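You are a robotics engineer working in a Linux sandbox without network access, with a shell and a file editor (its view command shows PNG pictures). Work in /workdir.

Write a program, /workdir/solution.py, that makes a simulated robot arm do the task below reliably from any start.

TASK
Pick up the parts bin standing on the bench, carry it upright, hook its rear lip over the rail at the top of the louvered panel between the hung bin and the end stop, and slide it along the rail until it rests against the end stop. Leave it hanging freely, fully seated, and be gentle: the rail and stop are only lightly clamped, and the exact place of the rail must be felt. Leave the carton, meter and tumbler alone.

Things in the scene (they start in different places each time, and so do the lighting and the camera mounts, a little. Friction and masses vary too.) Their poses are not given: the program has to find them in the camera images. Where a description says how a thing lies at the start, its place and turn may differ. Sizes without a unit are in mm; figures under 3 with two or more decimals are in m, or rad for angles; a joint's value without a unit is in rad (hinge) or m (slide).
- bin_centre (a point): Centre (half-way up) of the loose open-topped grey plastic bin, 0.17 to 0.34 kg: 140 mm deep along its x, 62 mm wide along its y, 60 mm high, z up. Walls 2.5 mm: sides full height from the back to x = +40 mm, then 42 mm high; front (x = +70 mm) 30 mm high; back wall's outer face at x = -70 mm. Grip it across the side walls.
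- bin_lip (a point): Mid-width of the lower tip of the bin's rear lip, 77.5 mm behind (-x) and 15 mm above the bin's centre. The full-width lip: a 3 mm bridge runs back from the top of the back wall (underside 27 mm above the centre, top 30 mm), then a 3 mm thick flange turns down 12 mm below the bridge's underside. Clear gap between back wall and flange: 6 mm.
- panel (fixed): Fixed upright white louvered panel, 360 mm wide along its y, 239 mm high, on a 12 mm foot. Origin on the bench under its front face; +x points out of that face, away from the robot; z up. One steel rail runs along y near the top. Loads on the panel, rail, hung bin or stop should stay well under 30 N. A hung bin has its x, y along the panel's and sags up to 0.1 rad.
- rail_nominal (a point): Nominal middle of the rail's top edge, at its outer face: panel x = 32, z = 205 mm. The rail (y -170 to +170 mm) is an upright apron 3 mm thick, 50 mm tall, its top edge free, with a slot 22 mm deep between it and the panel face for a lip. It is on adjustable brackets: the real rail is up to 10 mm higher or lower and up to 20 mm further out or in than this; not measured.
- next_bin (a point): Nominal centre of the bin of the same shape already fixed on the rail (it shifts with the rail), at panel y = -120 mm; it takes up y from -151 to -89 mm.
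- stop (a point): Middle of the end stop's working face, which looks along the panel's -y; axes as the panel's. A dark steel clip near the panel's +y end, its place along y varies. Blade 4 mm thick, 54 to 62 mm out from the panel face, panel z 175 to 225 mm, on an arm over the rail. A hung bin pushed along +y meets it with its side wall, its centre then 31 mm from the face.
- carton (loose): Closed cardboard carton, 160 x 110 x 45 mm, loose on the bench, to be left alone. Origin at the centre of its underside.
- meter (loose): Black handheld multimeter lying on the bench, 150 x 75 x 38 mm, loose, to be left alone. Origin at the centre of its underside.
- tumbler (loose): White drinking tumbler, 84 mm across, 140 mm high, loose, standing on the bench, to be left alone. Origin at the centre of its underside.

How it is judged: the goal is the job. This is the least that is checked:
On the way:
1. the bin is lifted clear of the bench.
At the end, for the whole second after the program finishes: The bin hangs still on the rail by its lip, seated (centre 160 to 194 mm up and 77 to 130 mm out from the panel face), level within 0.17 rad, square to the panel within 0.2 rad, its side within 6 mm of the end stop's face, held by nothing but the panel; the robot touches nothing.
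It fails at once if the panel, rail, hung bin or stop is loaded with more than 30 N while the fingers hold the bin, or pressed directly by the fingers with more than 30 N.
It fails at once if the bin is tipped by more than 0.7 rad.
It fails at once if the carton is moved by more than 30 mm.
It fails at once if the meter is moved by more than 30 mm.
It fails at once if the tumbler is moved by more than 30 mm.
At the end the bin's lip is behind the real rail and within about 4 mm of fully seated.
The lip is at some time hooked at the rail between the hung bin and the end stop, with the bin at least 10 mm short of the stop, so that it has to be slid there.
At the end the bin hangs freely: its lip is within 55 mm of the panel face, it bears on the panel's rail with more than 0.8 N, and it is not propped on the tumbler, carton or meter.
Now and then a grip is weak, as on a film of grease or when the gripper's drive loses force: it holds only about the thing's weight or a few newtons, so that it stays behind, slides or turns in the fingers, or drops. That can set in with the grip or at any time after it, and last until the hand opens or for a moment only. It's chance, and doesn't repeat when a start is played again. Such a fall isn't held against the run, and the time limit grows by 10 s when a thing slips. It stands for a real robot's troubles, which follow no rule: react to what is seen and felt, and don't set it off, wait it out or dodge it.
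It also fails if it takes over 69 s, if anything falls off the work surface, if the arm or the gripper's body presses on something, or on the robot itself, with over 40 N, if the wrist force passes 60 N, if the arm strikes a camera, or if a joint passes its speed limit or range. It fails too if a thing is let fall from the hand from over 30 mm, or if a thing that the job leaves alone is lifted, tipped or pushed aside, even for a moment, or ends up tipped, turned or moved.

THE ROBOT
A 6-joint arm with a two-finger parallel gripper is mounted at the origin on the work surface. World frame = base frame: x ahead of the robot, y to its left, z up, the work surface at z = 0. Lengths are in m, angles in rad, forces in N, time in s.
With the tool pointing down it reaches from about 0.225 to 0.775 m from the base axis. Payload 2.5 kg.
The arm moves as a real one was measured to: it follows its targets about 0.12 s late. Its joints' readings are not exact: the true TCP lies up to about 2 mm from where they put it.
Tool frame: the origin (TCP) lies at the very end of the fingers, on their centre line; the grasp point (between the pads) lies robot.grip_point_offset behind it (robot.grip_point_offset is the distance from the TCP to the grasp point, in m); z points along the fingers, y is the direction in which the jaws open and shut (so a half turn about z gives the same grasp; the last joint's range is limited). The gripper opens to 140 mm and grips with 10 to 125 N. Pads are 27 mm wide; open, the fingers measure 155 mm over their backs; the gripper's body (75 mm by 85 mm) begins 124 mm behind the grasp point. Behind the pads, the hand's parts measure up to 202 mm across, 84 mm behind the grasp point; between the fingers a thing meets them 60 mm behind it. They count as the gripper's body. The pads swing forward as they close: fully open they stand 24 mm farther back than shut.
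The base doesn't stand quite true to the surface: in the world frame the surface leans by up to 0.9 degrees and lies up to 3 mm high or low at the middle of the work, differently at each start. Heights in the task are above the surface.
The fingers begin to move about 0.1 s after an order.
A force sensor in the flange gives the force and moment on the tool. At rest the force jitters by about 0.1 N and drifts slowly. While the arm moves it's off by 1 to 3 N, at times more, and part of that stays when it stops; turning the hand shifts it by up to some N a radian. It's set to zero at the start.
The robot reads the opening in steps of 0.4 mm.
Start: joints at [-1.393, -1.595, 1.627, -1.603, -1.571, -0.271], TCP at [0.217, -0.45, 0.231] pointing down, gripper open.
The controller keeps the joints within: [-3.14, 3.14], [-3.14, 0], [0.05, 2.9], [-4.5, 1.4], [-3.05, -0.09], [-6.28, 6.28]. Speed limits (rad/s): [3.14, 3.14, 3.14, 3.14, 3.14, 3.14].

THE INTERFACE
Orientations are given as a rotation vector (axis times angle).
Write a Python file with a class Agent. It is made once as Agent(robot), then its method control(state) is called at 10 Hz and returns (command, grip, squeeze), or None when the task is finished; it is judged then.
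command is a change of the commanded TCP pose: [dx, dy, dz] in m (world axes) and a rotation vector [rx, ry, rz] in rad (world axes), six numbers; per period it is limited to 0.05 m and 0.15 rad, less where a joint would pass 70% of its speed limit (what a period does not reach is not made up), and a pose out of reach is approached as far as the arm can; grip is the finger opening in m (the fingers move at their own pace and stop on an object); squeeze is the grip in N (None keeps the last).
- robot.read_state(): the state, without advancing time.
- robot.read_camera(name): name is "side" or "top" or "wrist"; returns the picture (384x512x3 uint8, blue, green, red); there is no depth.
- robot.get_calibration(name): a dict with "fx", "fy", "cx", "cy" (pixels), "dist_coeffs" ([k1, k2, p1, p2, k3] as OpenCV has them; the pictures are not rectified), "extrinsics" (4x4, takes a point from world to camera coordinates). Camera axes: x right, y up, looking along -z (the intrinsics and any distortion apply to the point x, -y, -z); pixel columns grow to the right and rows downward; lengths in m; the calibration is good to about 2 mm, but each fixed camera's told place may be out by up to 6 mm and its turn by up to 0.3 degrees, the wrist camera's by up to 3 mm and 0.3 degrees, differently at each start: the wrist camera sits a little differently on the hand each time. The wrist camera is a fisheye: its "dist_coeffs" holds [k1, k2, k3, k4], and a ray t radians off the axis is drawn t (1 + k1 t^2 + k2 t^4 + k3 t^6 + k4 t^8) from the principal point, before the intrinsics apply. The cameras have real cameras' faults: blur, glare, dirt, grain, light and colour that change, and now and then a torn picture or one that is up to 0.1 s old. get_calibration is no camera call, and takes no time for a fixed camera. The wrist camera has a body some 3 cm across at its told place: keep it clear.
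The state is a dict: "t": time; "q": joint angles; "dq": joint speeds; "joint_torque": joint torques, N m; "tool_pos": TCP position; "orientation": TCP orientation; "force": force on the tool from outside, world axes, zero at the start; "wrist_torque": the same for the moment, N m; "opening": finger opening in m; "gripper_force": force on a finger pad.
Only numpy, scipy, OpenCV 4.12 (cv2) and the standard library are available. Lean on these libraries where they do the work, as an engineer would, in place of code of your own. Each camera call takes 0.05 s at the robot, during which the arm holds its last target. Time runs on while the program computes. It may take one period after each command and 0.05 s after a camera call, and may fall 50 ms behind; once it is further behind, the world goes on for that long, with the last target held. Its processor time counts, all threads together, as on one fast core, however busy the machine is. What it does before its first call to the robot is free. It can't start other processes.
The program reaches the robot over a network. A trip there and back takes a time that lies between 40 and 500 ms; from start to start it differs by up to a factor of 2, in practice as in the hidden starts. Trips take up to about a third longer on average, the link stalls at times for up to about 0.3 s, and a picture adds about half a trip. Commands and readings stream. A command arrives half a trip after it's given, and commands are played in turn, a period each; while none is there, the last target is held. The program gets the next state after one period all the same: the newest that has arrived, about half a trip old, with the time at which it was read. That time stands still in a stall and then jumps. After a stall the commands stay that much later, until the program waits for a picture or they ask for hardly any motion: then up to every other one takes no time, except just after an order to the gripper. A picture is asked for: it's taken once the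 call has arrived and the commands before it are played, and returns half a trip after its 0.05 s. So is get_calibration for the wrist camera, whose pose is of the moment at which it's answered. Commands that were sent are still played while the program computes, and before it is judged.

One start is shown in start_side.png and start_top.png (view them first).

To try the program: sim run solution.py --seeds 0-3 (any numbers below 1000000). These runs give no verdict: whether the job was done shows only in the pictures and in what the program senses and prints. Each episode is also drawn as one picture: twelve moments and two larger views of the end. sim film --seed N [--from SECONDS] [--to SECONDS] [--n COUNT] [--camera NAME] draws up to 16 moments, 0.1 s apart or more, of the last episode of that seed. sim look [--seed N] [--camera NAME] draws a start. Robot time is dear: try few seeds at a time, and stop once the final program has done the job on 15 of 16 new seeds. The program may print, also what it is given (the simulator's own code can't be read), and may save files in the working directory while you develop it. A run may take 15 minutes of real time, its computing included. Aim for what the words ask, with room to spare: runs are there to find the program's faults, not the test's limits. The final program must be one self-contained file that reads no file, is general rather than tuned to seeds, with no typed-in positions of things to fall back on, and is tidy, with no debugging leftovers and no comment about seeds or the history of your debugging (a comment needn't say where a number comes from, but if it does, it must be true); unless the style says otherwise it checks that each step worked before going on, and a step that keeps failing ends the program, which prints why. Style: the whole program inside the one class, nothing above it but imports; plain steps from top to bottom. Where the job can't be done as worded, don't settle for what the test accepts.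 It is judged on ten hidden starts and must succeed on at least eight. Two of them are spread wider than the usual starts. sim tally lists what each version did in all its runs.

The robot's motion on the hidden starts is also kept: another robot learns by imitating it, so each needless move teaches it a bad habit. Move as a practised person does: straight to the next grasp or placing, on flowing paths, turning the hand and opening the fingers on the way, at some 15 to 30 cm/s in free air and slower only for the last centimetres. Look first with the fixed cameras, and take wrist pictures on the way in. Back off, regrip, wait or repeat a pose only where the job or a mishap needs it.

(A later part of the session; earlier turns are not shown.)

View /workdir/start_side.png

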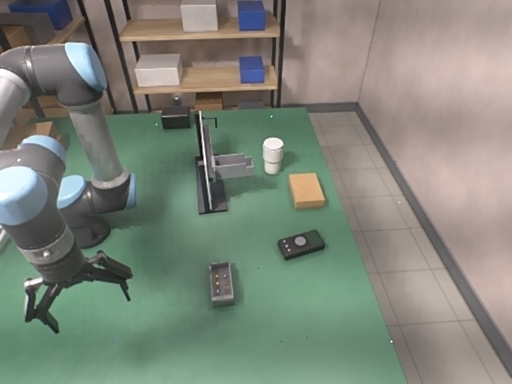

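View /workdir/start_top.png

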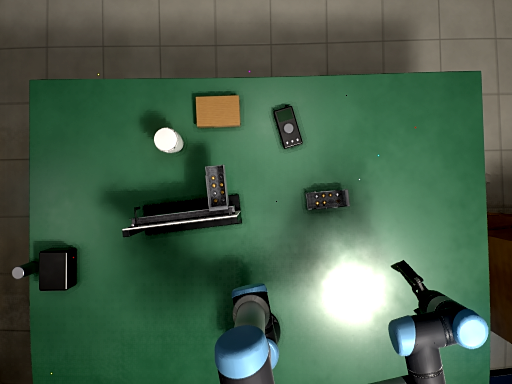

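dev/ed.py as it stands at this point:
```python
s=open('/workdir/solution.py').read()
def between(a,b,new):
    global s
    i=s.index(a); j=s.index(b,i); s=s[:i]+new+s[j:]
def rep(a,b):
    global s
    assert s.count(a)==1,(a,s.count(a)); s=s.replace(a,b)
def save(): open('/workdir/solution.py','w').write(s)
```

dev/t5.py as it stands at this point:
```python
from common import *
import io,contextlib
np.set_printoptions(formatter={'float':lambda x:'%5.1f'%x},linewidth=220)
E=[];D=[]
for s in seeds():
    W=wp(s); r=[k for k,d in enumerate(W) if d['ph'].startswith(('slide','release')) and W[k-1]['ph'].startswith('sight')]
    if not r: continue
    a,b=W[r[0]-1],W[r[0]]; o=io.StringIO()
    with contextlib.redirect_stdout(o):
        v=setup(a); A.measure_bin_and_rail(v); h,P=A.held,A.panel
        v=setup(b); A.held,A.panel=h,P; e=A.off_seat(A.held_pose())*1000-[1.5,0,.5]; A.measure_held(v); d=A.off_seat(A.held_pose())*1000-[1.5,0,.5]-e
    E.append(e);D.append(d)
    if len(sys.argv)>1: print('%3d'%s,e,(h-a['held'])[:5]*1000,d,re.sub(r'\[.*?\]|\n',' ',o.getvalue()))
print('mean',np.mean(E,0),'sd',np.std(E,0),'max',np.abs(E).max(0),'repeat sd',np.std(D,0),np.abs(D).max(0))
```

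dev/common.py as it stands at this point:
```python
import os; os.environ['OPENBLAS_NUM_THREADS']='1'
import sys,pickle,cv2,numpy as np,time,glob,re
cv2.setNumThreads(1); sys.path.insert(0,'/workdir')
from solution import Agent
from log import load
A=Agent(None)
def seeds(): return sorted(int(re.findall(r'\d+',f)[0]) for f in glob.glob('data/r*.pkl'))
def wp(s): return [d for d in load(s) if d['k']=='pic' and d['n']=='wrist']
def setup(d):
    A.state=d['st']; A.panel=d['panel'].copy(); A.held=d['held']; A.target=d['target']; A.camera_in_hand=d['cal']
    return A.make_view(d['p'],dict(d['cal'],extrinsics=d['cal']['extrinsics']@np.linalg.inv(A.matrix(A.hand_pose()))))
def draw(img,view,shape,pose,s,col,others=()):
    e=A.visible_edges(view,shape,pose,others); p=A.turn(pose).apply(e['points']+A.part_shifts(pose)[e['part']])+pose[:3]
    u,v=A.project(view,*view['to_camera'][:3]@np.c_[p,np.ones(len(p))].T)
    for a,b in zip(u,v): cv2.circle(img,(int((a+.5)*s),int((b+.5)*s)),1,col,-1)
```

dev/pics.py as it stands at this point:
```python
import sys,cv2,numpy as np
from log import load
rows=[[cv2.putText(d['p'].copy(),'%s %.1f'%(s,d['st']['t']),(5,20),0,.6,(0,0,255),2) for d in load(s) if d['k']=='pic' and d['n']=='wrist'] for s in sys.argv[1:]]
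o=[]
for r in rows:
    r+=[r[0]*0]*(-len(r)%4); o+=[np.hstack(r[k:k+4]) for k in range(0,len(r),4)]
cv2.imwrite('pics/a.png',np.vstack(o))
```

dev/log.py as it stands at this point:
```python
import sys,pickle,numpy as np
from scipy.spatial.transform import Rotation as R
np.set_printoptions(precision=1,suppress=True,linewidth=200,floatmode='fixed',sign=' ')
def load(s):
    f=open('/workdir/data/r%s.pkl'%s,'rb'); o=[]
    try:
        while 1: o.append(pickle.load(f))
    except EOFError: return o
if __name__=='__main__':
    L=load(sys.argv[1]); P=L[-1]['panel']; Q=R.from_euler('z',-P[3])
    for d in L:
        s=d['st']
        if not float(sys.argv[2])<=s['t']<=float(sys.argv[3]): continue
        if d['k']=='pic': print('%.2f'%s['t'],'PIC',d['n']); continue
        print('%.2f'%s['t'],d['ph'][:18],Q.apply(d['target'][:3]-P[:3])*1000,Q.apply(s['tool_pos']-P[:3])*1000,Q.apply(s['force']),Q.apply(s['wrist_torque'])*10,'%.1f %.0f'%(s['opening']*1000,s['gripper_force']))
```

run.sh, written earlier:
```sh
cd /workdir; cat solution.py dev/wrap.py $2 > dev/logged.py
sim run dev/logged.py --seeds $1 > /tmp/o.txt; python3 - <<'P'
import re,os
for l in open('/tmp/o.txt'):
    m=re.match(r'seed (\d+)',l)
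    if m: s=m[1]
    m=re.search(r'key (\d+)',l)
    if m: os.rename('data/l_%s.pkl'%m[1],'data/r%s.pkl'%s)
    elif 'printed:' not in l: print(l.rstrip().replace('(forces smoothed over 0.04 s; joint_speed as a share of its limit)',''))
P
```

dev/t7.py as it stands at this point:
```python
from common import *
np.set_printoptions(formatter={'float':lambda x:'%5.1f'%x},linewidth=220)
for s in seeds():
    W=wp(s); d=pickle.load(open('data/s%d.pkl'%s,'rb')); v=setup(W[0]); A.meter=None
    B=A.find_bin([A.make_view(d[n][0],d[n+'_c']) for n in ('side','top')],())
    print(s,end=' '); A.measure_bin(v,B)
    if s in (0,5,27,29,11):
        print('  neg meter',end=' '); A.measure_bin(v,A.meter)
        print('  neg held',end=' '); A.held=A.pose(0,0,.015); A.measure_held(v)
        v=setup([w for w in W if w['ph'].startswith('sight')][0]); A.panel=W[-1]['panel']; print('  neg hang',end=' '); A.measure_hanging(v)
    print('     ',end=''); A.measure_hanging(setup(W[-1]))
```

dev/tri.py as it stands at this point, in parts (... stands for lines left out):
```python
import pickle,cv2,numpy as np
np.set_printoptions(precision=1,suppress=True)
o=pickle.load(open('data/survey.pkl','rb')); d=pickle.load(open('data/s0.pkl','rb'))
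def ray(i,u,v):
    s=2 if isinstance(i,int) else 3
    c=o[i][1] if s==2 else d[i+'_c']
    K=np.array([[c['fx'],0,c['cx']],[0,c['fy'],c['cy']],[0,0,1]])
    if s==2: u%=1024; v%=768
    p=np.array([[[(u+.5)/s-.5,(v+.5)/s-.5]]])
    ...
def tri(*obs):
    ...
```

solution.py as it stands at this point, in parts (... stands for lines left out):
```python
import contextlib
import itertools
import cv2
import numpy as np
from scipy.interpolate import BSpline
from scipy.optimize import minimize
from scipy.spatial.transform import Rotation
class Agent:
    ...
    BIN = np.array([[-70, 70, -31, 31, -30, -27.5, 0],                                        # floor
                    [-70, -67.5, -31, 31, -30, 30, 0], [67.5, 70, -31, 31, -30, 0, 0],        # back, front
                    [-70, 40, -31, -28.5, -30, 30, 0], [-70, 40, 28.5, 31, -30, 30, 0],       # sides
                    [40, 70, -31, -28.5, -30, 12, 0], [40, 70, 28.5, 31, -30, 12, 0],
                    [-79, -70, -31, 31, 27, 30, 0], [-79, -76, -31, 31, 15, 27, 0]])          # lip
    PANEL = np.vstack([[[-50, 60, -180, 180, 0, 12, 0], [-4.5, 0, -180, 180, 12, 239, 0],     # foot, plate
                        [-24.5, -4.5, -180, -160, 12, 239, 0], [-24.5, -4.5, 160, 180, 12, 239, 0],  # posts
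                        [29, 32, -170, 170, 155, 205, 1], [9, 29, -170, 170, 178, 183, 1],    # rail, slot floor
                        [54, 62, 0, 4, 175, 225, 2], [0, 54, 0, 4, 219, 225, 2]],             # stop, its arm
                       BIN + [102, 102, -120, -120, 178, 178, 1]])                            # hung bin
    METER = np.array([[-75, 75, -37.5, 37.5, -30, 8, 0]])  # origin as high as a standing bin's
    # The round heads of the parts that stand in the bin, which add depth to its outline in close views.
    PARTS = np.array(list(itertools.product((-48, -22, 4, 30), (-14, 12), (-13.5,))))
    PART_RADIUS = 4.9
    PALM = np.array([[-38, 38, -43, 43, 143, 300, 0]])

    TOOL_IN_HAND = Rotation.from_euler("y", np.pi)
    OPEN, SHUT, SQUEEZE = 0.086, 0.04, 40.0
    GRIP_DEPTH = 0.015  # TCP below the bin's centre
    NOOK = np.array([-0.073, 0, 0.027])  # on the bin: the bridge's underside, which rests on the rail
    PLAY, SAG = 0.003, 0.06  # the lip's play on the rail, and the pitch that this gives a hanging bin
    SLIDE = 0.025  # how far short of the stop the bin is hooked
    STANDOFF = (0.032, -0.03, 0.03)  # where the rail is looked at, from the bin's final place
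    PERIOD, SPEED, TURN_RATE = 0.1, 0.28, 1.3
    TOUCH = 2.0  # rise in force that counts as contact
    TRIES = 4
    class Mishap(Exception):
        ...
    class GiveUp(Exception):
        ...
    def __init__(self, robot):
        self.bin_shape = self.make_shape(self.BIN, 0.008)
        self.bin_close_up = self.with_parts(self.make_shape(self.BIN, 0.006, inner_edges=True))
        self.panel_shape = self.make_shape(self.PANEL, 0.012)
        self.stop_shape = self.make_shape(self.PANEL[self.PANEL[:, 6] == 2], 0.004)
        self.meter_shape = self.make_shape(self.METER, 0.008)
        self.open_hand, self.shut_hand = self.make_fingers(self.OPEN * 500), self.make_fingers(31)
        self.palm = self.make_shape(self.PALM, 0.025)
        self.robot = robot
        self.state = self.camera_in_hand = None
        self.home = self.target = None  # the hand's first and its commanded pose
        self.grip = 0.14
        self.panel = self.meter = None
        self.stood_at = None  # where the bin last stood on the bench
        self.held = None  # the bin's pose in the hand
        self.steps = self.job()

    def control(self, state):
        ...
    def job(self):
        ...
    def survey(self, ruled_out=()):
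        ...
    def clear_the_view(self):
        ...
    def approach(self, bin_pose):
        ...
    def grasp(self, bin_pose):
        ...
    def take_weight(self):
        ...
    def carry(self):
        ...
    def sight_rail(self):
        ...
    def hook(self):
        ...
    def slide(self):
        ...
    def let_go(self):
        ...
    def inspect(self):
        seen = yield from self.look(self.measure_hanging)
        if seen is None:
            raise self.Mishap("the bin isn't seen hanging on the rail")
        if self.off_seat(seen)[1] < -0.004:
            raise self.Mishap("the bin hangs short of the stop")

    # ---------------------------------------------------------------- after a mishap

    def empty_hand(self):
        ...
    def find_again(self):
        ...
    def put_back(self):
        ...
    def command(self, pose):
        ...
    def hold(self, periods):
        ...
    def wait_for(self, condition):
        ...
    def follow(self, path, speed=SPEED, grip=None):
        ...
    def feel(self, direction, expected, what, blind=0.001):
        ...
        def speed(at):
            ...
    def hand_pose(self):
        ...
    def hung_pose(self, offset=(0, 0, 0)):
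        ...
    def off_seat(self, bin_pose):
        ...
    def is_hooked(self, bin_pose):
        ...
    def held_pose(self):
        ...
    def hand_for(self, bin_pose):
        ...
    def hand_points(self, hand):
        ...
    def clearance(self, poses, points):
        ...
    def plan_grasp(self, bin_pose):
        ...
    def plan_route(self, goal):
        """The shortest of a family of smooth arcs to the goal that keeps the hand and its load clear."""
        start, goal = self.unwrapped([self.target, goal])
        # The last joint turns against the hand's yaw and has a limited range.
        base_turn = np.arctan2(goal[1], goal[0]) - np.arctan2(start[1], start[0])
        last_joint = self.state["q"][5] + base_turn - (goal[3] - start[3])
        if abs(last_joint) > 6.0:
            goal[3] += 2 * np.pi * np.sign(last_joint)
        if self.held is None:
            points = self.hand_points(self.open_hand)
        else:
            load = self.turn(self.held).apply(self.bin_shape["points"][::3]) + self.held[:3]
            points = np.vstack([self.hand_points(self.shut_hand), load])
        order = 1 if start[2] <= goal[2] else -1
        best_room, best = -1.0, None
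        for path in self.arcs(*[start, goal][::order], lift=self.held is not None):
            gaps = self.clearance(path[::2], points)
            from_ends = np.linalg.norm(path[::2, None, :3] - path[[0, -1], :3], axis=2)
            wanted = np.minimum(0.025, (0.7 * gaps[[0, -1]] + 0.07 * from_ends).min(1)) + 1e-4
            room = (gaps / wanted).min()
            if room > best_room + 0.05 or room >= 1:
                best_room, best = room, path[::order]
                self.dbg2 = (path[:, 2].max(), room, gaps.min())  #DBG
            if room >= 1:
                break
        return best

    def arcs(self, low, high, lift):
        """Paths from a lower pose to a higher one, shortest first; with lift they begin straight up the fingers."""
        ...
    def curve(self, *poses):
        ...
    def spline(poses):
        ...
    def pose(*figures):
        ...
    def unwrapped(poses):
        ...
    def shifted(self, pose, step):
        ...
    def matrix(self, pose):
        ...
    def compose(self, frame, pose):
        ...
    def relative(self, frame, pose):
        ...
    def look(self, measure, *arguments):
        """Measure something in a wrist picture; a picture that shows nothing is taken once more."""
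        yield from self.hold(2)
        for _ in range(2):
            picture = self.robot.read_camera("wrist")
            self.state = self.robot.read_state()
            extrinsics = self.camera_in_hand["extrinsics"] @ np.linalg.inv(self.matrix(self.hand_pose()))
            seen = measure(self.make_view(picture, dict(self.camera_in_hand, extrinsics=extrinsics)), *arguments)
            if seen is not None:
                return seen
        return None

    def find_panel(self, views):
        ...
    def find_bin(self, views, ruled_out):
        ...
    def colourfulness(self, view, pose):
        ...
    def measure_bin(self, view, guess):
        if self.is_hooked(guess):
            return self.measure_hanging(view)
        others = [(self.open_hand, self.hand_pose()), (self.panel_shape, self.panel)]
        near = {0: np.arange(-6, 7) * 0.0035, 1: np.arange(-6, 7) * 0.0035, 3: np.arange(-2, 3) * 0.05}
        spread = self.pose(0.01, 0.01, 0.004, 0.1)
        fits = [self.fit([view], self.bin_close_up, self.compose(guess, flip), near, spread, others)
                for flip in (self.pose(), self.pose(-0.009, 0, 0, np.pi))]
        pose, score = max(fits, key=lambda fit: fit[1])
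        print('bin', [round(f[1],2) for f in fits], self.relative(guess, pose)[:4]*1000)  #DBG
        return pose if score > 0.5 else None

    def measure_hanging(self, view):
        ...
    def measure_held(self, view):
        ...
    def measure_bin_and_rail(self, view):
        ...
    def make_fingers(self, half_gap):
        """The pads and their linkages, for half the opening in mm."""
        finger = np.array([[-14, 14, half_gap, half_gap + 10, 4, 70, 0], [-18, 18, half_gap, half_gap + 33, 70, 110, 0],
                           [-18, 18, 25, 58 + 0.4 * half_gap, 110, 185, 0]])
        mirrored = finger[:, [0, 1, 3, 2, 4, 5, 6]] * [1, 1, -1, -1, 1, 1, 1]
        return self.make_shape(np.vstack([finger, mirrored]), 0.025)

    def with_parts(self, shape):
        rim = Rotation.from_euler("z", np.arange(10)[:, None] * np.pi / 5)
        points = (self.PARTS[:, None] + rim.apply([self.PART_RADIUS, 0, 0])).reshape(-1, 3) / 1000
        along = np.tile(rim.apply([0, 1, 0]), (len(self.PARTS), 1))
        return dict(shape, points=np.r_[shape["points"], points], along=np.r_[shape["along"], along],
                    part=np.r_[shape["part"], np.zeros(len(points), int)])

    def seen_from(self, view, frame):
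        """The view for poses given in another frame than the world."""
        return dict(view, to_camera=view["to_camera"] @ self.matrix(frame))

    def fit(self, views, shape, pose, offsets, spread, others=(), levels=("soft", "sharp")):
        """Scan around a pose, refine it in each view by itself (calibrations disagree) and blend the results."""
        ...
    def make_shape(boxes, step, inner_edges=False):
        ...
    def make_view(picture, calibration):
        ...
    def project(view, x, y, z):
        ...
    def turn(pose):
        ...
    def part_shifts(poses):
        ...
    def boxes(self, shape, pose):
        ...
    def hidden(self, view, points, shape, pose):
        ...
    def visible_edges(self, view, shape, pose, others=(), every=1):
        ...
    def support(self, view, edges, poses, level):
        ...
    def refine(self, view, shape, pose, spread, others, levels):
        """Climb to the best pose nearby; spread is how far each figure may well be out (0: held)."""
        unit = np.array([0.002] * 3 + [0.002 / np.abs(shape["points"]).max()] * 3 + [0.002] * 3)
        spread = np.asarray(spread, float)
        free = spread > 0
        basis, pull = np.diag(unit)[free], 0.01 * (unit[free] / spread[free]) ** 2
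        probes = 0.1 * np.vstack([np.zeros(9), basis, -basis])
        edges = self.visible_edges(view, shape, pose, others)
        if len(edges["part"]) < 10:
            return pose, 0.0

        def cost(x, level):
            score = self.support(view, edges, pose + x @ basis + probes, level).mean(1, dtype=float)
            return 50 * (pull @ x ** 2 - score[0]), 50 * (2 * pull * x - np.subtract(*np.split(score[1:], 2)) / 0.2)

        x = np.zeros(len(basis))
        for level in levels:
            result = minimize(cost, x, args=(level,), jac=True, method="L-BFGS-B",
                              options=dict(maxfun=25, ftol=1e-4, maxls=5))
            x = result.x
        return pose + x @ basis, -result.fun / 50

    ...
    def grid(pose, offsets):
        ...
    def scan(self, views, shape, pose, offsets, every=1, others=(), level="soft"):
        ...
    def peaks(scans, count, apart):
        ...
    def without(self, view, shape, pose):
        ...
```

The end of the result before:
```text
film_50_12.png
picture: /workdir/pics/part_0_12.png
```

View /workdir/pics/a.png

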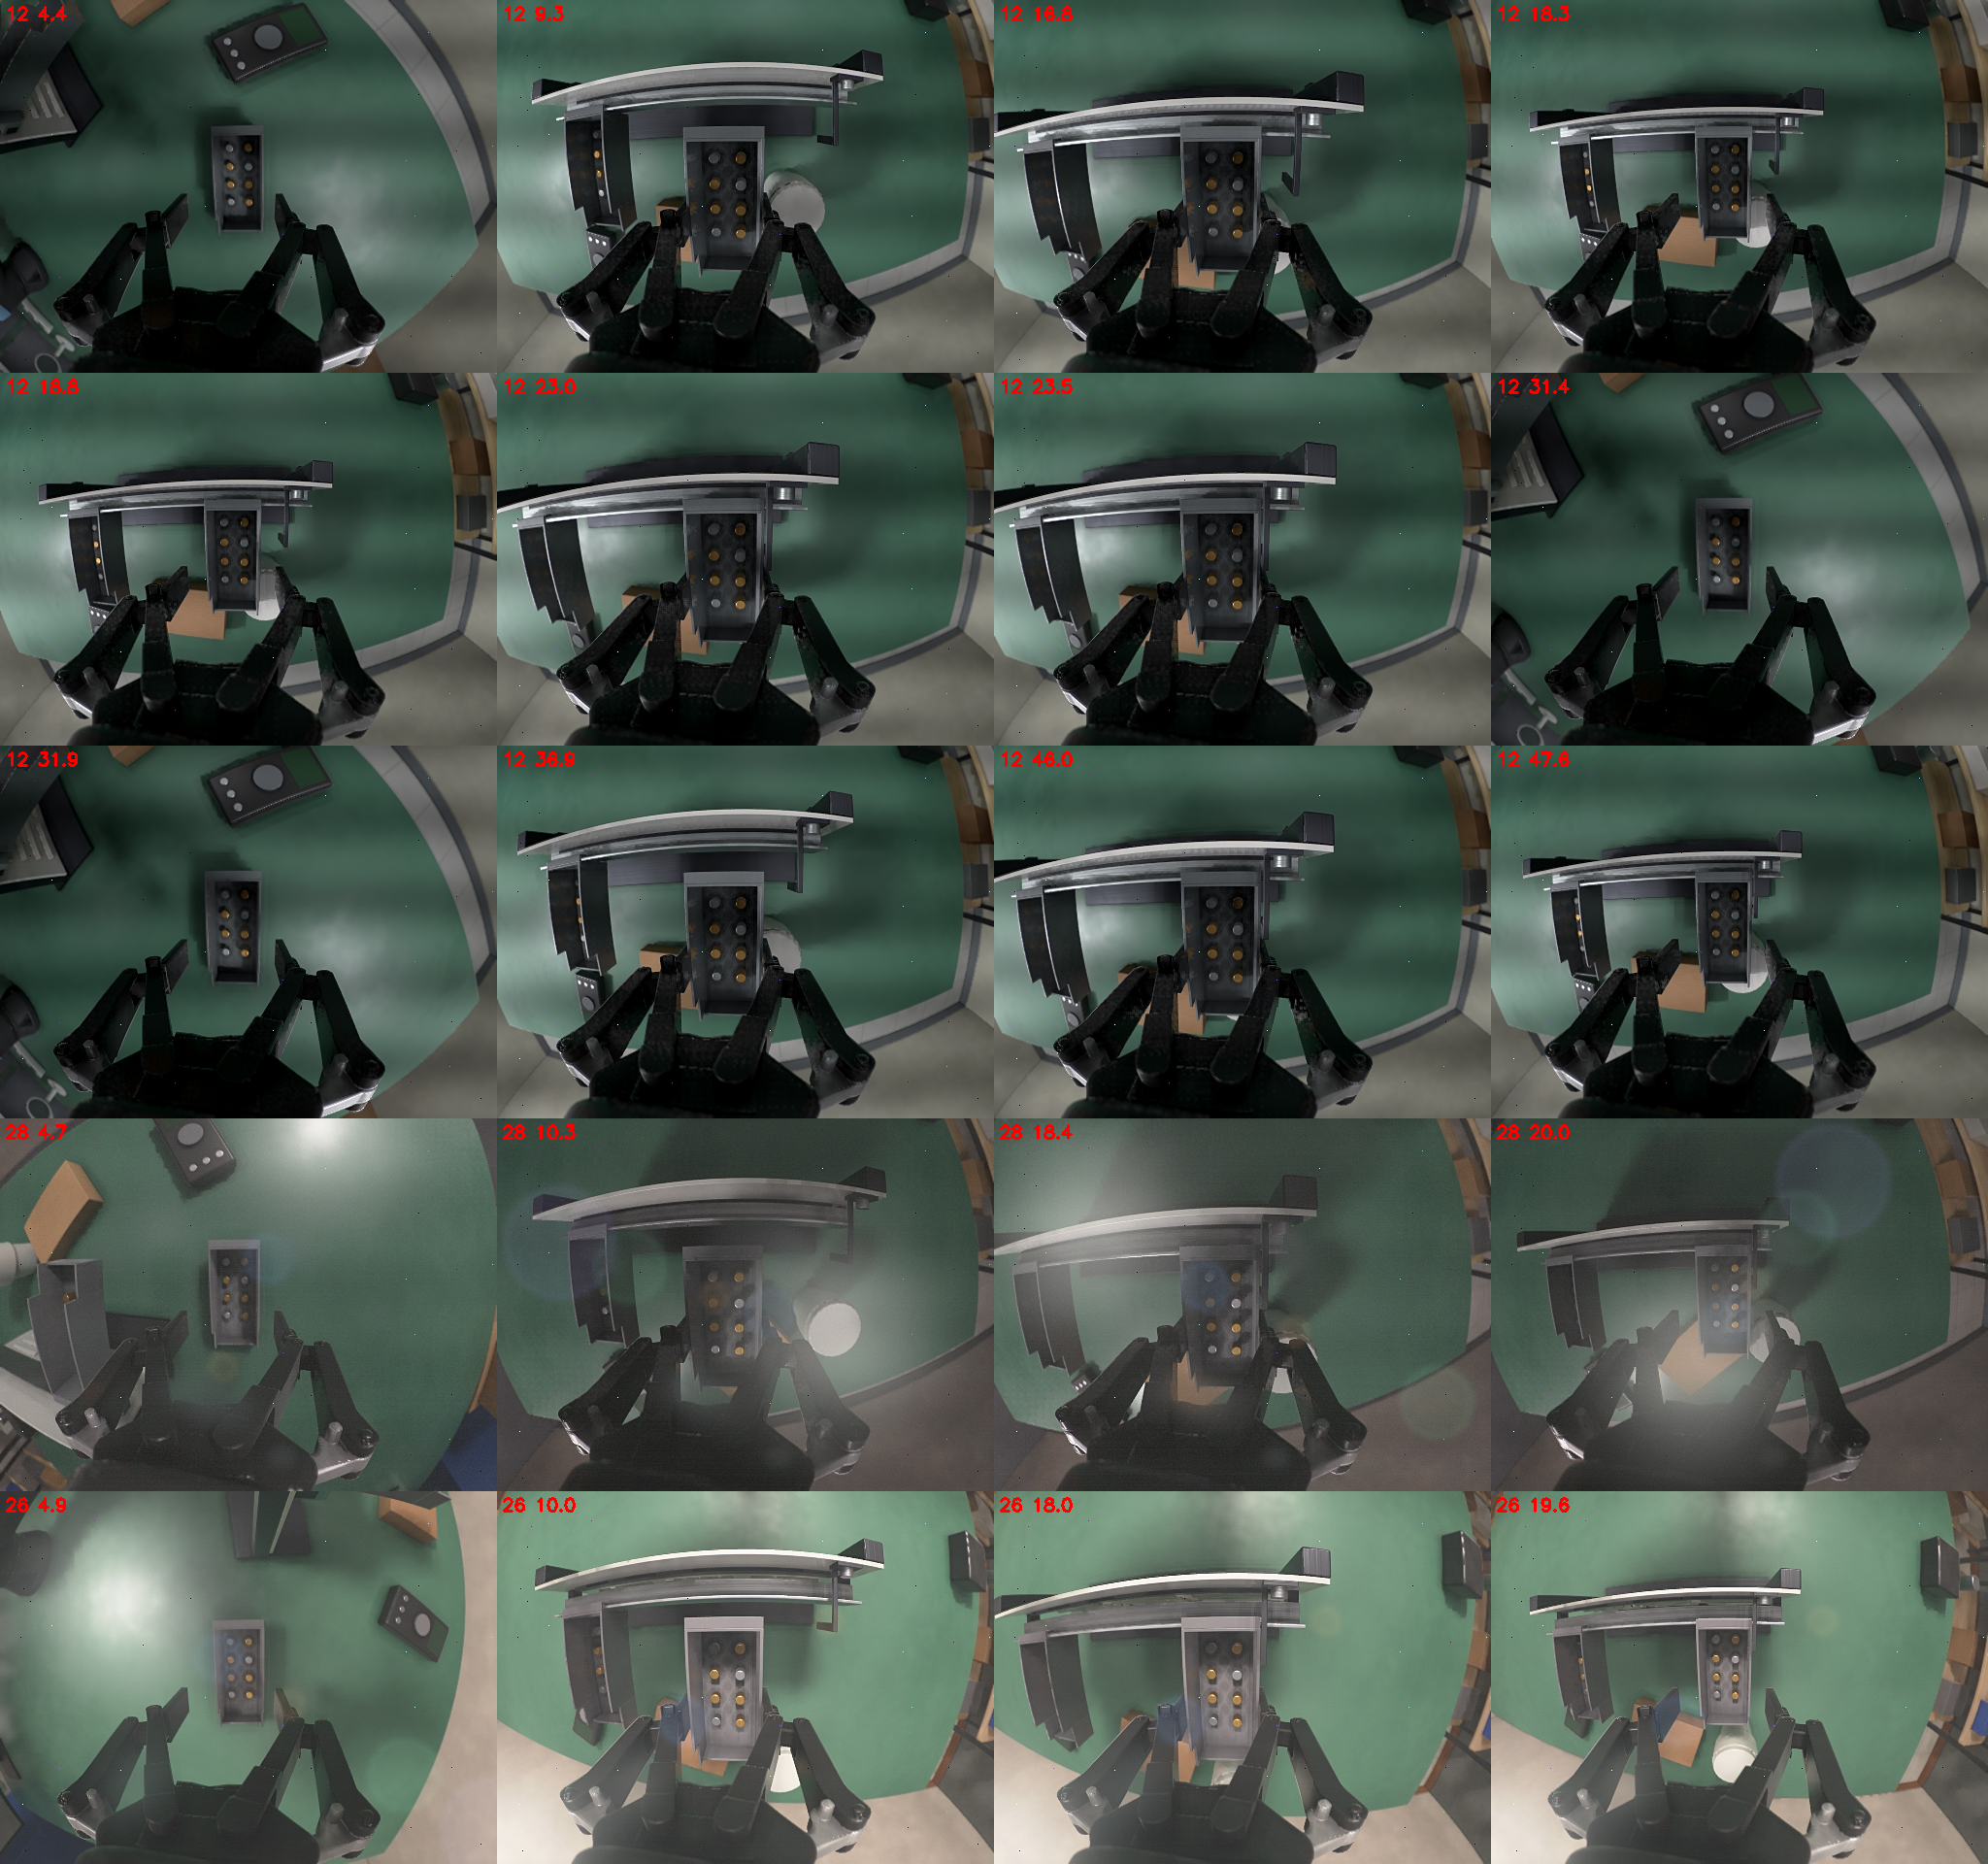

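```bash
cd /workdir/dev; python3 - <<'E'
from ed import *
rep('''            raise self.Mishap("the bin hangs short of the stop")
''','''            raise self.Mishap("the bin hangs short of the stop")
        if self.relative(self.panel, seen)[4] < 0.6 * self.SAG:
            raise self.GiveUp("the bin is on the rail at the stop, but sags too little to be hanging freely; "
                              "it probably rests on the tumbler, which may not be moved")
''')
rep('if len(edges["part"]) < 10:','if len(edges["part"]) < 0.25 * len(shape["part"]):')
save()
E
cd ..; python3 dev/t7.py | grep -E "neg meter|^(5|27|29) "; python3 dev/t5.py; python3 - <<'E'
import sys; sys.path.insert(0,'dev')
from common import *
import io,contextlib
F={}
o=A.refine
def r(view,shape,pose,spread,others,levels):
    F.setdefault((len(shape['part']),len(view['dist_coeffs'])),[]).append(len(A.visible_edges(view,shape,pose,others)['part'])/len(shape['part'])); return o(view,shape,pose,spread,others,levels)
A.refine=r
with contextlib.redirect_stdout(io.StringIO()):
  for s in (1,4,5,27,16,20):
    W=wp(s); d=pickle.load(open('data/s%d.pkl'%s,'rb')); v=setup(W[0]); A.meter=None; V=[A.make_view(d[n][0],d[n+'_c']) for n in ('side','top')]
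    A.find_panel(V); A.measure_bin(v,A.find_bin(V,())); A.measure_bin_and_rail(setup(W[1])); A.measure_hanging(setup(W[-1]))
print({k:round(min(v),2) for k,v in F.items()})
E
cat > dev/injA.py <<'E'
Logged=Agent
class Agent(Logged):
    n=0; FROM=0; LEN=8
    def control(s,st):
        o=Logged.control(s,st)
        if o and s.ph.startswith('carry'):
            s.n+=1
            if s.FROM<s.n<=s.FROM+s.LEN: o=(o[0],0.066,o[2])
        return o
E
sed 's/FROM=0; LEN=8/FROM=8; LEN=3/' dev/injA.py > dev/injB.py
cat > dev/injC.py <<'E'
Logged=Agent
class Agent(Logged):
    n=0
    def control(s,st):
        if s.ph.startswith('slide/feel'):
            s.n+=1
            if 8<=s.n<=9: st=dict(st,force=st['force']+[0,-3.5,0])
        return Logged.control(s,st)
E
bash dev/run.sh 6 dev/injA.py; bash dev/run.sh 7 dev/injB.py; bash dev/run.sh 8 dev/injC.py
```

```text
  neg meter bin [0.0, 0.0] [ -0.4   3.5   0.0 100.0]
5 bin [0.81, 0.71] [ -7.6  -0.9  -3.4   1.2]
  neg meter bin [0.33, 0.29] [  4.5  -2.8   0.1  41.4]
  neg meter bin [0.63, 0.37] [  5.8  25.4  -4.4 -19.9]
27 bin [0.66, 0.42] [ -1.3  -2.5  -1.4  14.5]
  neg meter bin [0.33, 0.31] [  5.7  -2.0  -2.7  12.9]
29 bin [0.61, 0.49] [  0.6   3.8   4.2  15.1]
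  neg meter bin [0.26, 0.25] [ 12.0  13.6  -1.3  10.3]
mean [  0.0  -1.2  -0.9] sd [  0.6   0.5   1.5] max [  1.3   2.3   4.4] repeat sd [  0.4   0.1   0.7] [  1.6   0.3   2.2]
{(715, 5): 0.5, (264, 5): 0.48, (132, 5): 0.57, (428, 4): 0.49, (715, 4): 0.42}
seed 6: ran (25.74 s, 1.1 s of it while the program computed)
  peaks : {'wrist_N': 11.02, 'joint_speed': 0.31}
    bin [0.68, 0.41] [-0.8 -1.3  0.9  4.1]
    Attempt 1 failed at 7.7 s: the bin slipped out of the fingers.
    bin [0.45, 0.28] [-0.6  2.4 -0.1  5.8]
    bin [0.66, 0.51] [ 0.2  2.1  0.1 -3.7]
    bin [0.72, 0.47] [-0.2 -1.6  1.6  0.1]
    held 0.85 [-0.5  0.5  1.1  3.2  7.8] 0.86 [-0.5  0.5  1.1  4.1  5.2]
    panel 0.63 [ 2.8 -1.   2.1  5.9  2.3 -2.8 -2.9 10.6] [  6.   12.7 137.5] 0.51 0.26
    the rail's face 0.1
    the rail's top -1.6
    the stop -2.3
    held 0.78 [-0. -0.  0.  0. -0.] 0.78 [-0.   0.   0.1  0.8 -1.3]
    hanging 0.91 [ 1.4 -0.7 -6.1 -1.8 52.8] [ 3.  -0.5 -2.3]
    Done: the bin hangs on the rail against the stop.
seed 6 drawn, picture: /workdir/pics/film_51_6.png
1 run
seed 7: ran (14.24 s, 1.44 s of it while the program computed)
  peaks : {'wrist_N': 3.76, 'joint_speed': 0.46}
    bin [1.16, 0.54] [ 4.7 -0.9  0.1  3.9]
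    Attempt 1 failed at 7.3 s: the bin slipped out of the fingers.
    bin [0.24, 0.17] [  -9.2   18.5   -0.7 -231.5]
    bin [0.25, 0.17] [  -8.8   16.6   -0.1 -226.5]
    bin [0.53, 0.47] [ 7.1  3.2 -1.3 27.2]
    Stopped: there is no room for the hand around the bin.
seed 7 drawn, picture: /workdir/pics/film_52_7.png
1 run
seed 8: ran (27.7 s, 1.07 s of it while the program computed)
  peaks : {'wrist_N': 11.32, 'joint_speed': 0.51}
    bin [1.07, 0.55] [-0.7  3.8 -0.9 -0.2]
    held 1.05 [-1.1 -1.2  1.1 -2.3  5.9] 1.08 [-1.  -1.3  0.8 -2.5  3.5]
    panel 0.88 [ 1.8  1.4 -1.4  6.6 -0.   3.1 -2.1  7.8] [ -4.4   8.9 122. ] 0.51 0.28
    the rail's face 0.4
    the rail's top 0.1
    the stop -12.4
    held 1.04 [0. 0. 0. 0. 0.] 1.04 [ 0.1 -0.1 -0.3 -0.1 -3.3]
    Attempt 1 failed at 17.1 s: the bin stuck before the stop.
    held 1.04 [0. 0. 0. 0. 0.] 0.99 [  0.3  -0.2  -1.1  -0.5 -11. ]
    hanging 1.16 [  1.5 -12.2  -6.7  -3.   55.4] [  3.1 -12.   -2.7]
    hanging 1.16 [  1.6 -12.2  -6.8  -2.   54.8] [  3.2 -12.1  -2.9]
    the stop 0.4
    held 1.02 [-0.7 -1.3  0.6 -4.5 10.7] 1.02 [-0.7 -1.3  0.6 -5.5 11.1]
    hanging 1.14 [ 1.3 -1.2 -6.5 -3.3 53.7] [ 2.9 -1.  -2.6]
    Done: the bin hangs on the rail against the stop.
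seed 8 drawn, picture: /workdir/pics/film_53_8.png
1 run
```

```bash
cd /workdir; python3 dev/pics.py 7 6; python3 dev/log.py 8 20.5 25 | cut -c1-130
```

View /workdir/pics/a.png

View /workdir/pics/film_52_7.png

```text
20.52 grasp/follow [  98.2   78.3  167.2] [ 100.9   78.2  215.5] [ 0.9  6.9 -0.5] [ 0.1 -1.4  1.1] 86.2 0
20.52 grasp/follow [  98.1   78.3  165.3] [ 100.9   78.2  215.5] [ 0.9  6.9 -0.5] [ 0.1 -1.4  1.1] 86.2 0
20.73 grasp/wait_for/hol [  98.1   78.3  165.3] [  99.3   78.2  190.1] [ 1.2  6.3 -1.2] [ 0.1 -1.1  1.0] 86.2 0
20.85 grasp/wait_for/hol [  98.1   78.3  165.3] [  99.2   78.2  186.1] [ 0.9  6.8  0.7] [ 0.1 -1.1  1.1] 86.2 0
20.95 grasp/wait_for/hol [  98.1   78.3  165.3] [  99.3   78.2  182.2] [ 1.5  6.8  1.3] [ 0.0 -1.2  1.0] 86.2 0
21.03 grasp/wait_for/hol [  98.1   78.3  165.3] [  98.7   78.2  175.1] [ 0.5  6.8 -0.2] [ 0.1 -1.1  1.0] 86.2 0
21.14 grasp/wait_for/hol [  98.1   78.3  165.3] [  98.2   78.3  168.3] [ 1.3  6.1 -0.3] [ 0.1 -1.0  1.0] 86.2 0
21.23 grasp/wait_for/hol [  98.1   78.3  165.3] [  98.1   78.3  166.1] [ 1.1  6.3 -0.3] [ 0.1 -1.1  1.0] 86.2 0
21.30 grasp/wait_for/hol [  98.1   78.3  165.3] [  98.1   78.3  165.5] [ 1.2  6.6 -0.1] [ 0.1 -1.2  1.0] 69.8 0
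21.45 take_weight/follow [  98.7   78.3  168.1] [  98.2   78.3  165.6] [ 0.8  6.7  4.1] [ 1.4  2.4  3.1] 61.2 43
21.53 take_weight/follow [  99.2   78.3  171.0] [  98.3   78.3  165.7] [ 0.7  6.6  4.0] [ 1.4  2.5  3.1] 61.2 43
21.62 slide/feel [  99.2   80.8  171.0] [  98.3   78.3  165.6] [ 1.0  6.6  4.2] [ 1.4  2.4  3.1] 61.2 43
21.76 slide/feel [  99.2   82.5  171.0] [  98.3   78.3  165.6] [ 0.7  6.6  4.1] [ 1.4  2.4  3.1] 61.2 43
21.84 slide/feel [  99.2   83.6  171.0] [  98.3   78.3  165.7] [ 0.9  6.5  4.4] [ 1.4  2.5  3.1] 61.2 43
21.93 slide/feel [  99.2   84.6  171.0] [  98.4   78.3  166.0] [ 1.6  6.5  1.4] [ 1.1  0.3  0.9] 61.2 43
22.04 slide/feel [  99.2   85.5  171.0] [  98.8   78.3  168.2] [ 1.1  6.4 -2.1] [ 0.2 -1.0  1.0] 61.2 42
22.15 slide/feel [  99.2   86.4  171.0] [  98.9   79.2  170.3] [ 0.5  6.0 -1.8] [-0.4  0.3  1.1] 61.2 42
22.24 slide/feel [  99.2   87.2  171.0] [  99.0   80.8  170.7] [ 0.4  6.4 -1.9] [ 0.1 -0.0  1.0] 61.2 42
22.35 slide/feel [  99.2   87.7  171.0] [  99.1   82.5  170.8] [ 1.3  6.6 -2.6] [ 0.2 -0.0  1.1] 61.2 42
22.45 slide/feel [  99.2   88.2  171.0] [  99.1   83.7  170.7] [ 1.4  6.7 -2.6] [ 0.1 -0.1  1.1] 61.2 42
22.52 slide/feel [  99.2   88.6  171.0] [  99.1   84.4  170.8] [ 1.3  6.9 -2.7] [ 0.1 -0.1  1.1] 61.2 42
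22.65 slide/feel [  99.2   89.0  171.0] [  99.1   85.6  170.8] [ 1.3  6.1 -2.6] [ 0.1 -0.1  1.0] 61.2 42
22.74 slide/feel [  99.2   89.3  171.0] [  99.1   86.4  170.8] [ 0.9  6.1 -2.1] [ 0.1 -0.1  1.0] 61.2 42
22.85 slide/feel [  99.2   89.6  171.0] [  99.1   87.2  170.7] [ 0.9  6.2 -2.1] [ 0.1 -0.1  1.0] 61.2 42
22.93 slide/feel [  99.2   89.9  171.0] [  99.1   87.7  170.7] [ 0.9  6.2 -1.8] [ 0.1 -0.2  0.9] 61.2 42
23.05 slide/feel [  99.2   90.2  171.0] [  99.1   88.3  170.8] [ 0.4  6.4 -2.0] [ 0.0 -0.2  1.0] 61.2 42
23.15 slide/feel [  99.2   90.5  171.0] [  99.1   88.9  170.8] [ 0.8  6.6 -2.1] [ 0.1 -0.2  1.1] 61.2 42
23.25 slide/feel [  99.2   90.8  171.0] [  99.1   89.5  170.8] [ 1.3  6.4 -2.2] [ 0.1 -0.2  1.0] 61.2 42
23.35 slide/feel [  99.2   91.1  171.0] [  99.1   89.9  170.8] [ 1.1  6.6 -2.5] [ 0.0 -0.1  1.0] 61.2 42
23.45 slide/feel [  99.2   91.4  171.0] [  99.1   90.2  170.8] [ 1.0  6.2 -2.5] [-0.0 -0.1  1.0] 61.2 42
23.53 slide/feel [  99.2   91.7  171.0] [  99.1   90.4  170.8] [ 0.8  6.2 -2.6] [ 0.1 -0.1  1.0] 61.2 42
23.64 slide/feel [  99.2   92.0  171.0] [  99.1   90.7  170.8] [ 0.8  5.2 -2.5] [-3.0 -0.0  1.4] 61.2 42
23.72 slide/feel [  99.2   90.7  171.0] [  99.1   90.7  170.8] [ 0.6  3.9 -2.3] [-7.1  0.3  2.0] 61.2 42
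23.84 slide [  99.2   90.7  170.0] [  99.1   90.8  170.8] [ 0.6  1.5 -2.2] [-13.7   0.9   3.0] 61.2 42
23.93 slide/look/hold [  99.2   90.7  170.0] [  99.1   90.8  170.8] [ 0.5 -0.1 -1.9] [-18.7   1.3   3.7] 61.2 42
24.04 slide/look/hold [  99.2   90.7  170.0] [  99.1   90.8  170.8] [ 0.3 -0.2 -2.2] [-19.2   1.5   3.8] 61.2 42
24.52 PIC wrist
24.16 let_go/wait_for/ho [  99.2   90.7  170.0] [  99.1   90.6  170.7] [ 0.7  3.8 -1.8] [-6.0  0.4  1.8] 61.2 42
24.59 let_go/wait_for/ho [  99.2   90.7  170.0] [  99.2   90.6  170.0] [ 0.0  5.1  0.8] [-2.8  4.2  1.6] 61.2 42
24.72 let_go/wait_for/ho [  99.2   90.7  170.0] [  99.2   90.6  170.0] [ 0.2  5.2  0.9] [-2.8  4.2  1.6] 61.2 42
24.77 let_go/wait_for/ho [  99.2   90.7  170.0] [  99.2   90.6  170.0] [ 0.1  5.2  1.1] [-2.8  4.2  1.6] 61.2 42
24.88 let_go/follow [  99.2   90.7  171.6] [  99.2   90.7  170.0] [ 1.0  6.3  0.1] [ 0.1  0.1  1.0] 77.2 0
25.00 let_go/follow [  99.2   90.7  177.8] [  99.2   90.7  170.0] [ 1.0  6.5 -0.1] [ 0.1  0.1  1.1] 86.2 0
```

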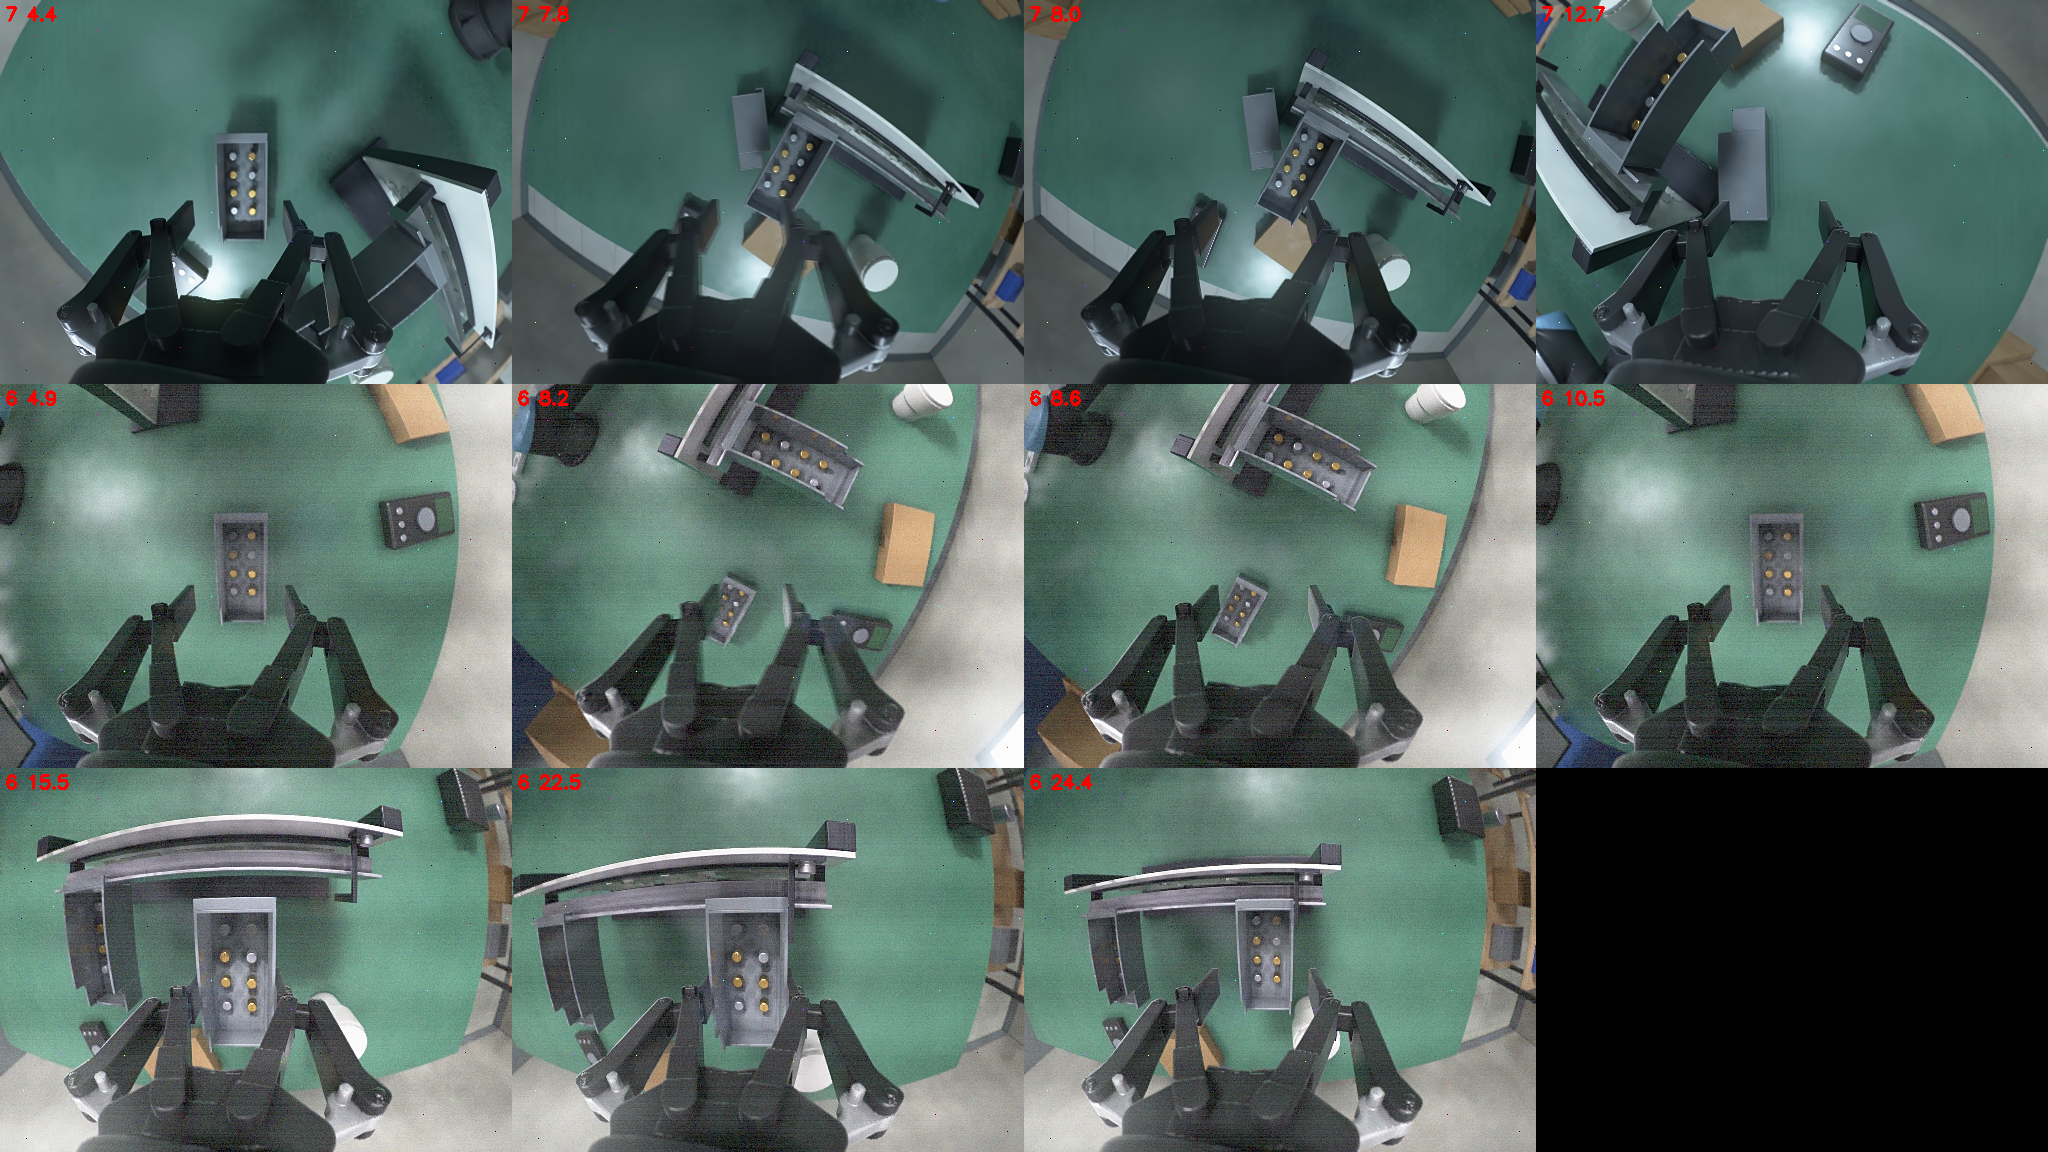

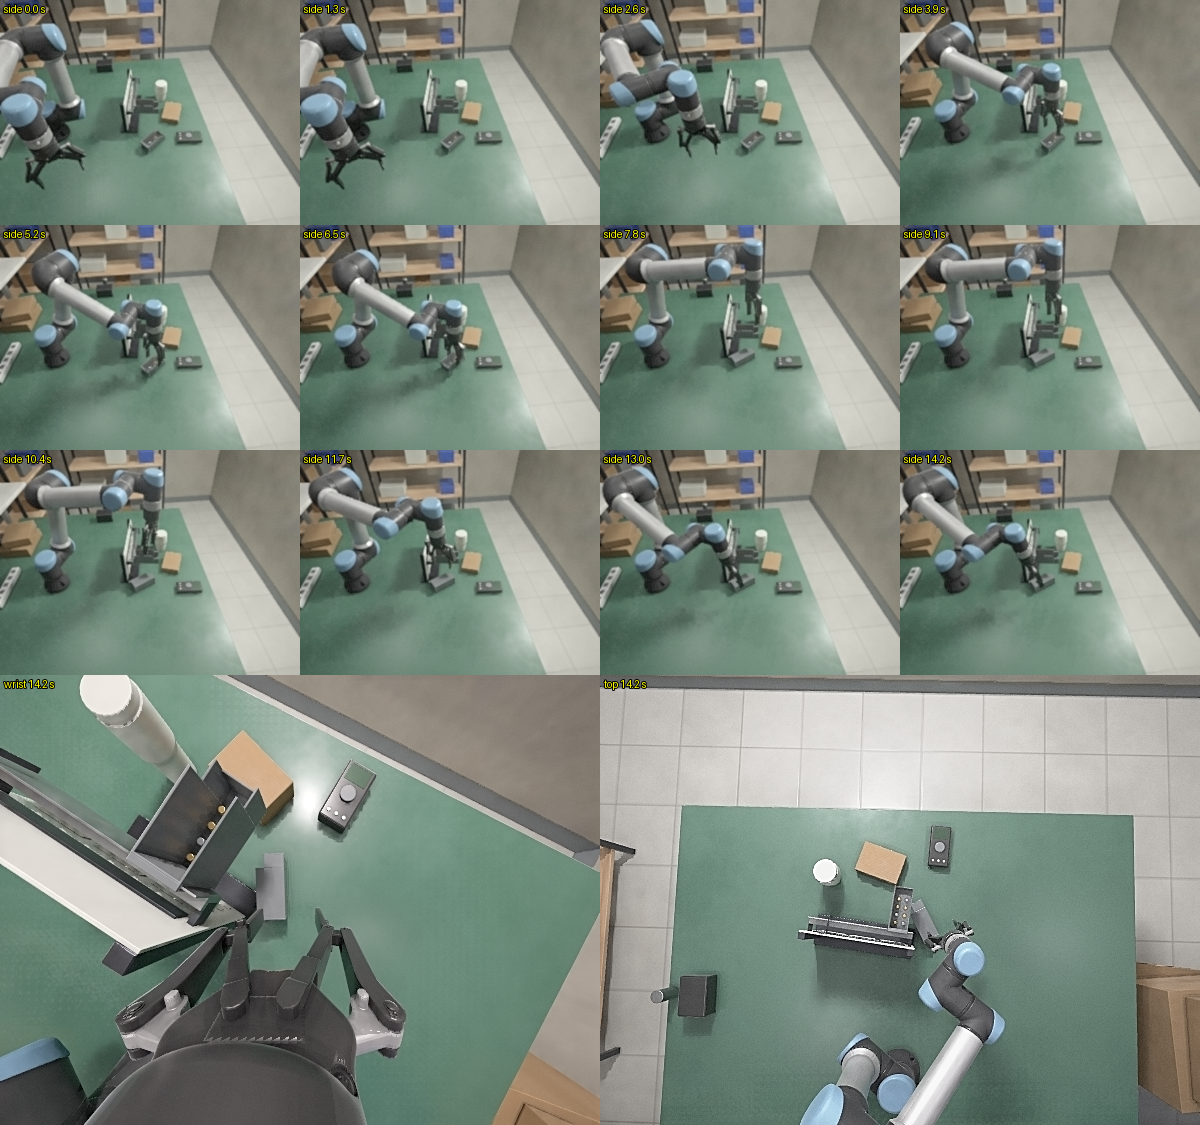

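```bash
cd /workdir/dev; python3 - <<'E'
from ed import *
rep('''        self.bin_close_up = self.with_parts(self.make_shape(self.BIN, 0.006, inner_edges=True))
''','''        self.heads = self.make_heads()
        self.bin_close_up = self.make_shape(self.BIN, 0.006, inner_edges=True)
        self.bin_close_up.update({key: np.r_[self.bin_close_up[key], rows] for key, rows in self.heads.items()})
''')
between('    def with_parts','    def seen_from','''    def make_heads(self):
        rim = Rotation.from_euler("z", np.arange(10)[:, None] * np.pi / 5)
        points = (self.HEADS[:, None] + rim.apply([self.HEAD_RADIUS, 0, 0])).reshape(-1, 3) / 1000
        along = np.tile(rim.apply([0, 1, 0]), (len(self.HEADS), 1))
        return dict(points=points, along=along, part=np.zeros(len(points), int))

''')
rep("    PARTS =","    HEADS ="); rep("    PART_RADIUS =","    HEAD_RADIUS =")
rep('''        print('bin', [''','''        # A bin on its side has a similar outline, so a poor fit counts only if the contents show too.
        contents = self.support(view, self.heads, pose, "sharp").mean()
        print('bin', round(float(contents),2), [''')
rep("        return pose if score > 0.5 else None","        return pose if score > 0.7 or (score > 0.42 and contents > 0.2) else None")
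rep('''            if room >= 1:
                break
        return best
''','''            if room >= 1:
                break
        if best_room < 0.1:
            raise self.GiveUp("there is no clear way past the panel")
        return best
''')
rep("room = (gaps / wanted).min()","room = ((gaps + 1e-4) / wanted).min()")
rep('''            self.state = self.robot.read_state()
''','''            self.state = self.robot.read_state()
            at_rest = np.abs(self.state["dq"]).max() < 0.015
            if at_rest and np.linalg.norm(self.state["tool_pos"] - self.target[:3]) > 0.003:
                self.target = self.hand_pose()  # the controller has cut a move short
''')
save()
E
cd ..; python3 dev/t7.py | grep -E "bin" | cut -c1-40; cat > dev/mc.py <<'E'
from common import *
np.set_printoptions(precision=3,suppress=True,linewidth=200,legacy='1.25')
d=pickle.load(open('data/s0.pkl','rb')); rng=np.random.default_rng(1); U=rng.uniform
def reach(path):
    w=(A.matrix(path)@[0,0,.345,1])[:,:3]; r=np.sqrt(w[:,0]**2+w[:,1]**2-.133**2)-.0997
    return np.hypot(r,w[:,2]-.1625).max()
n=bad=0
while n<250:
    A.state=d['st']; A.target=A.hand_pose(); A.held=A.meter=None
    A.camera_in_hand=dict(d['wrist_c'],extrinsics=d['wrist_c']['extrinsics']@A.matrix(A.target))
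    A.panel=A.pose(U(.36,.62),U(-.05,.23),0,U(-.38,.38),0,0,U(-.02,.02),U(-.01,.01),.1); B=A.pose(U(.39,.69),U(-.4,-.08),.03,U(-3.14,3.14))
    rel=A.relative(A.panel,B)
    if rel[1]>-.2 or A.clearance(B,A.bin_shape['points'])[0]<.015: continue
    n+=1
    try:
        w=A.plan_grasp(B); g=np.hstack(A.dbg); A.plan_route(w[0]); a=A.dbg2; A.target=w[-1]; A.held=A.relative(w[-1],B)
        p=A.plan_route(A.hand_for(A.hung_pose(A.STANDOFF)))
        if min(g[3:8])<.005 or min(a[2],A.dbg2[2])<.006 or reach(p)>.81: print(n,rel[[0,1,3]],g,np.array(a),np.array(A.dbg2),round(reach(p),3))
    except A.GiveUp as e: print(n,rel[[0,1,3]],g,e)
E
python3 dev/mc.py
```

```text
0 bin 1.43 [1.02, 0.73] [  1.9   2.8   0
  neg meter bin -0.09 [0.0, 0.0] [ -0.4 
1 bin 1.19 [0.91, 0.52] [  5.2   2.1  -0
2 bin 1.44 [1.2, 0.64] [  4.7  -5.2  -5.
3 bin 1.34 [1.02, 0.67] [  2.7  -7.6  -6
4 bin 1.49 [1.17, 0.68] [  2.4   3.8   0
5 bin 1.29 [0.81, 0.71] [ -7.6  -0.9  -3
  neg meter bin 0.23 [0.33, 0.29] [  4.5
6 bin 0.99 [0.68, 0.49] [ -0.9  -0.3   1
7 bin 1.4 [1.16, 0.54] [  4.5  -1.2   0.
8 bin 1.33 [1.09, 0.55] [ -0.7   4.0  -0
9 bin 1.35 [1.05, 0.59] [  1.1   0.7  -0
10 bin 1.48 [1.19, 0.77] [  5.1  -3.1  -
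11 bin 0.06 [0.21, 0.26] [-13.4 -14.8  -
  neg meter bin 0.29 [0.63, 0.37] [  5.8
12 bin 1.34 [0.98, 0.74] [ -0.4   4.7   
15 bin 1.43 [1.05, 0.66] [ -0.6   0.5  -
16 bin 1.45 [1.1, 0.53] [  1.6   4.5   4
18 bin 1.21 [0.92, 0.63] [  0.7  -2.3   
20 bin 1.54 [1.05, 0.73] [ -5.1  -5.9   
23 bin 1.35 [1.18, 0.66] [  2.3  -7.9   
26 bin 1.41 [1.0, 0.64] [  2.8   5.2  -0
27 bin 0.35 [0.66, 0.42] [ -1.3  -2.5  -
  neg meter bin 0.05 [0.33, 0.31] [  5.7
28 bin 0.86 [0.79, 0.49] [ -6.3  -0.8  -
29 bin 0.85 [0.61, 0.49] [  0.6   3.8   
  neg meter bin -0.03 [0.26, 0.25] [ 12.
202 [ 0.106 -0.228  0.052] [ 0.026  0.480  0.000  0.023  0.008  0.008  0.010  0.040  0.767] [ 0.231  1.085  0.022] [ 0.284  1.054  0.008] 0.843
```

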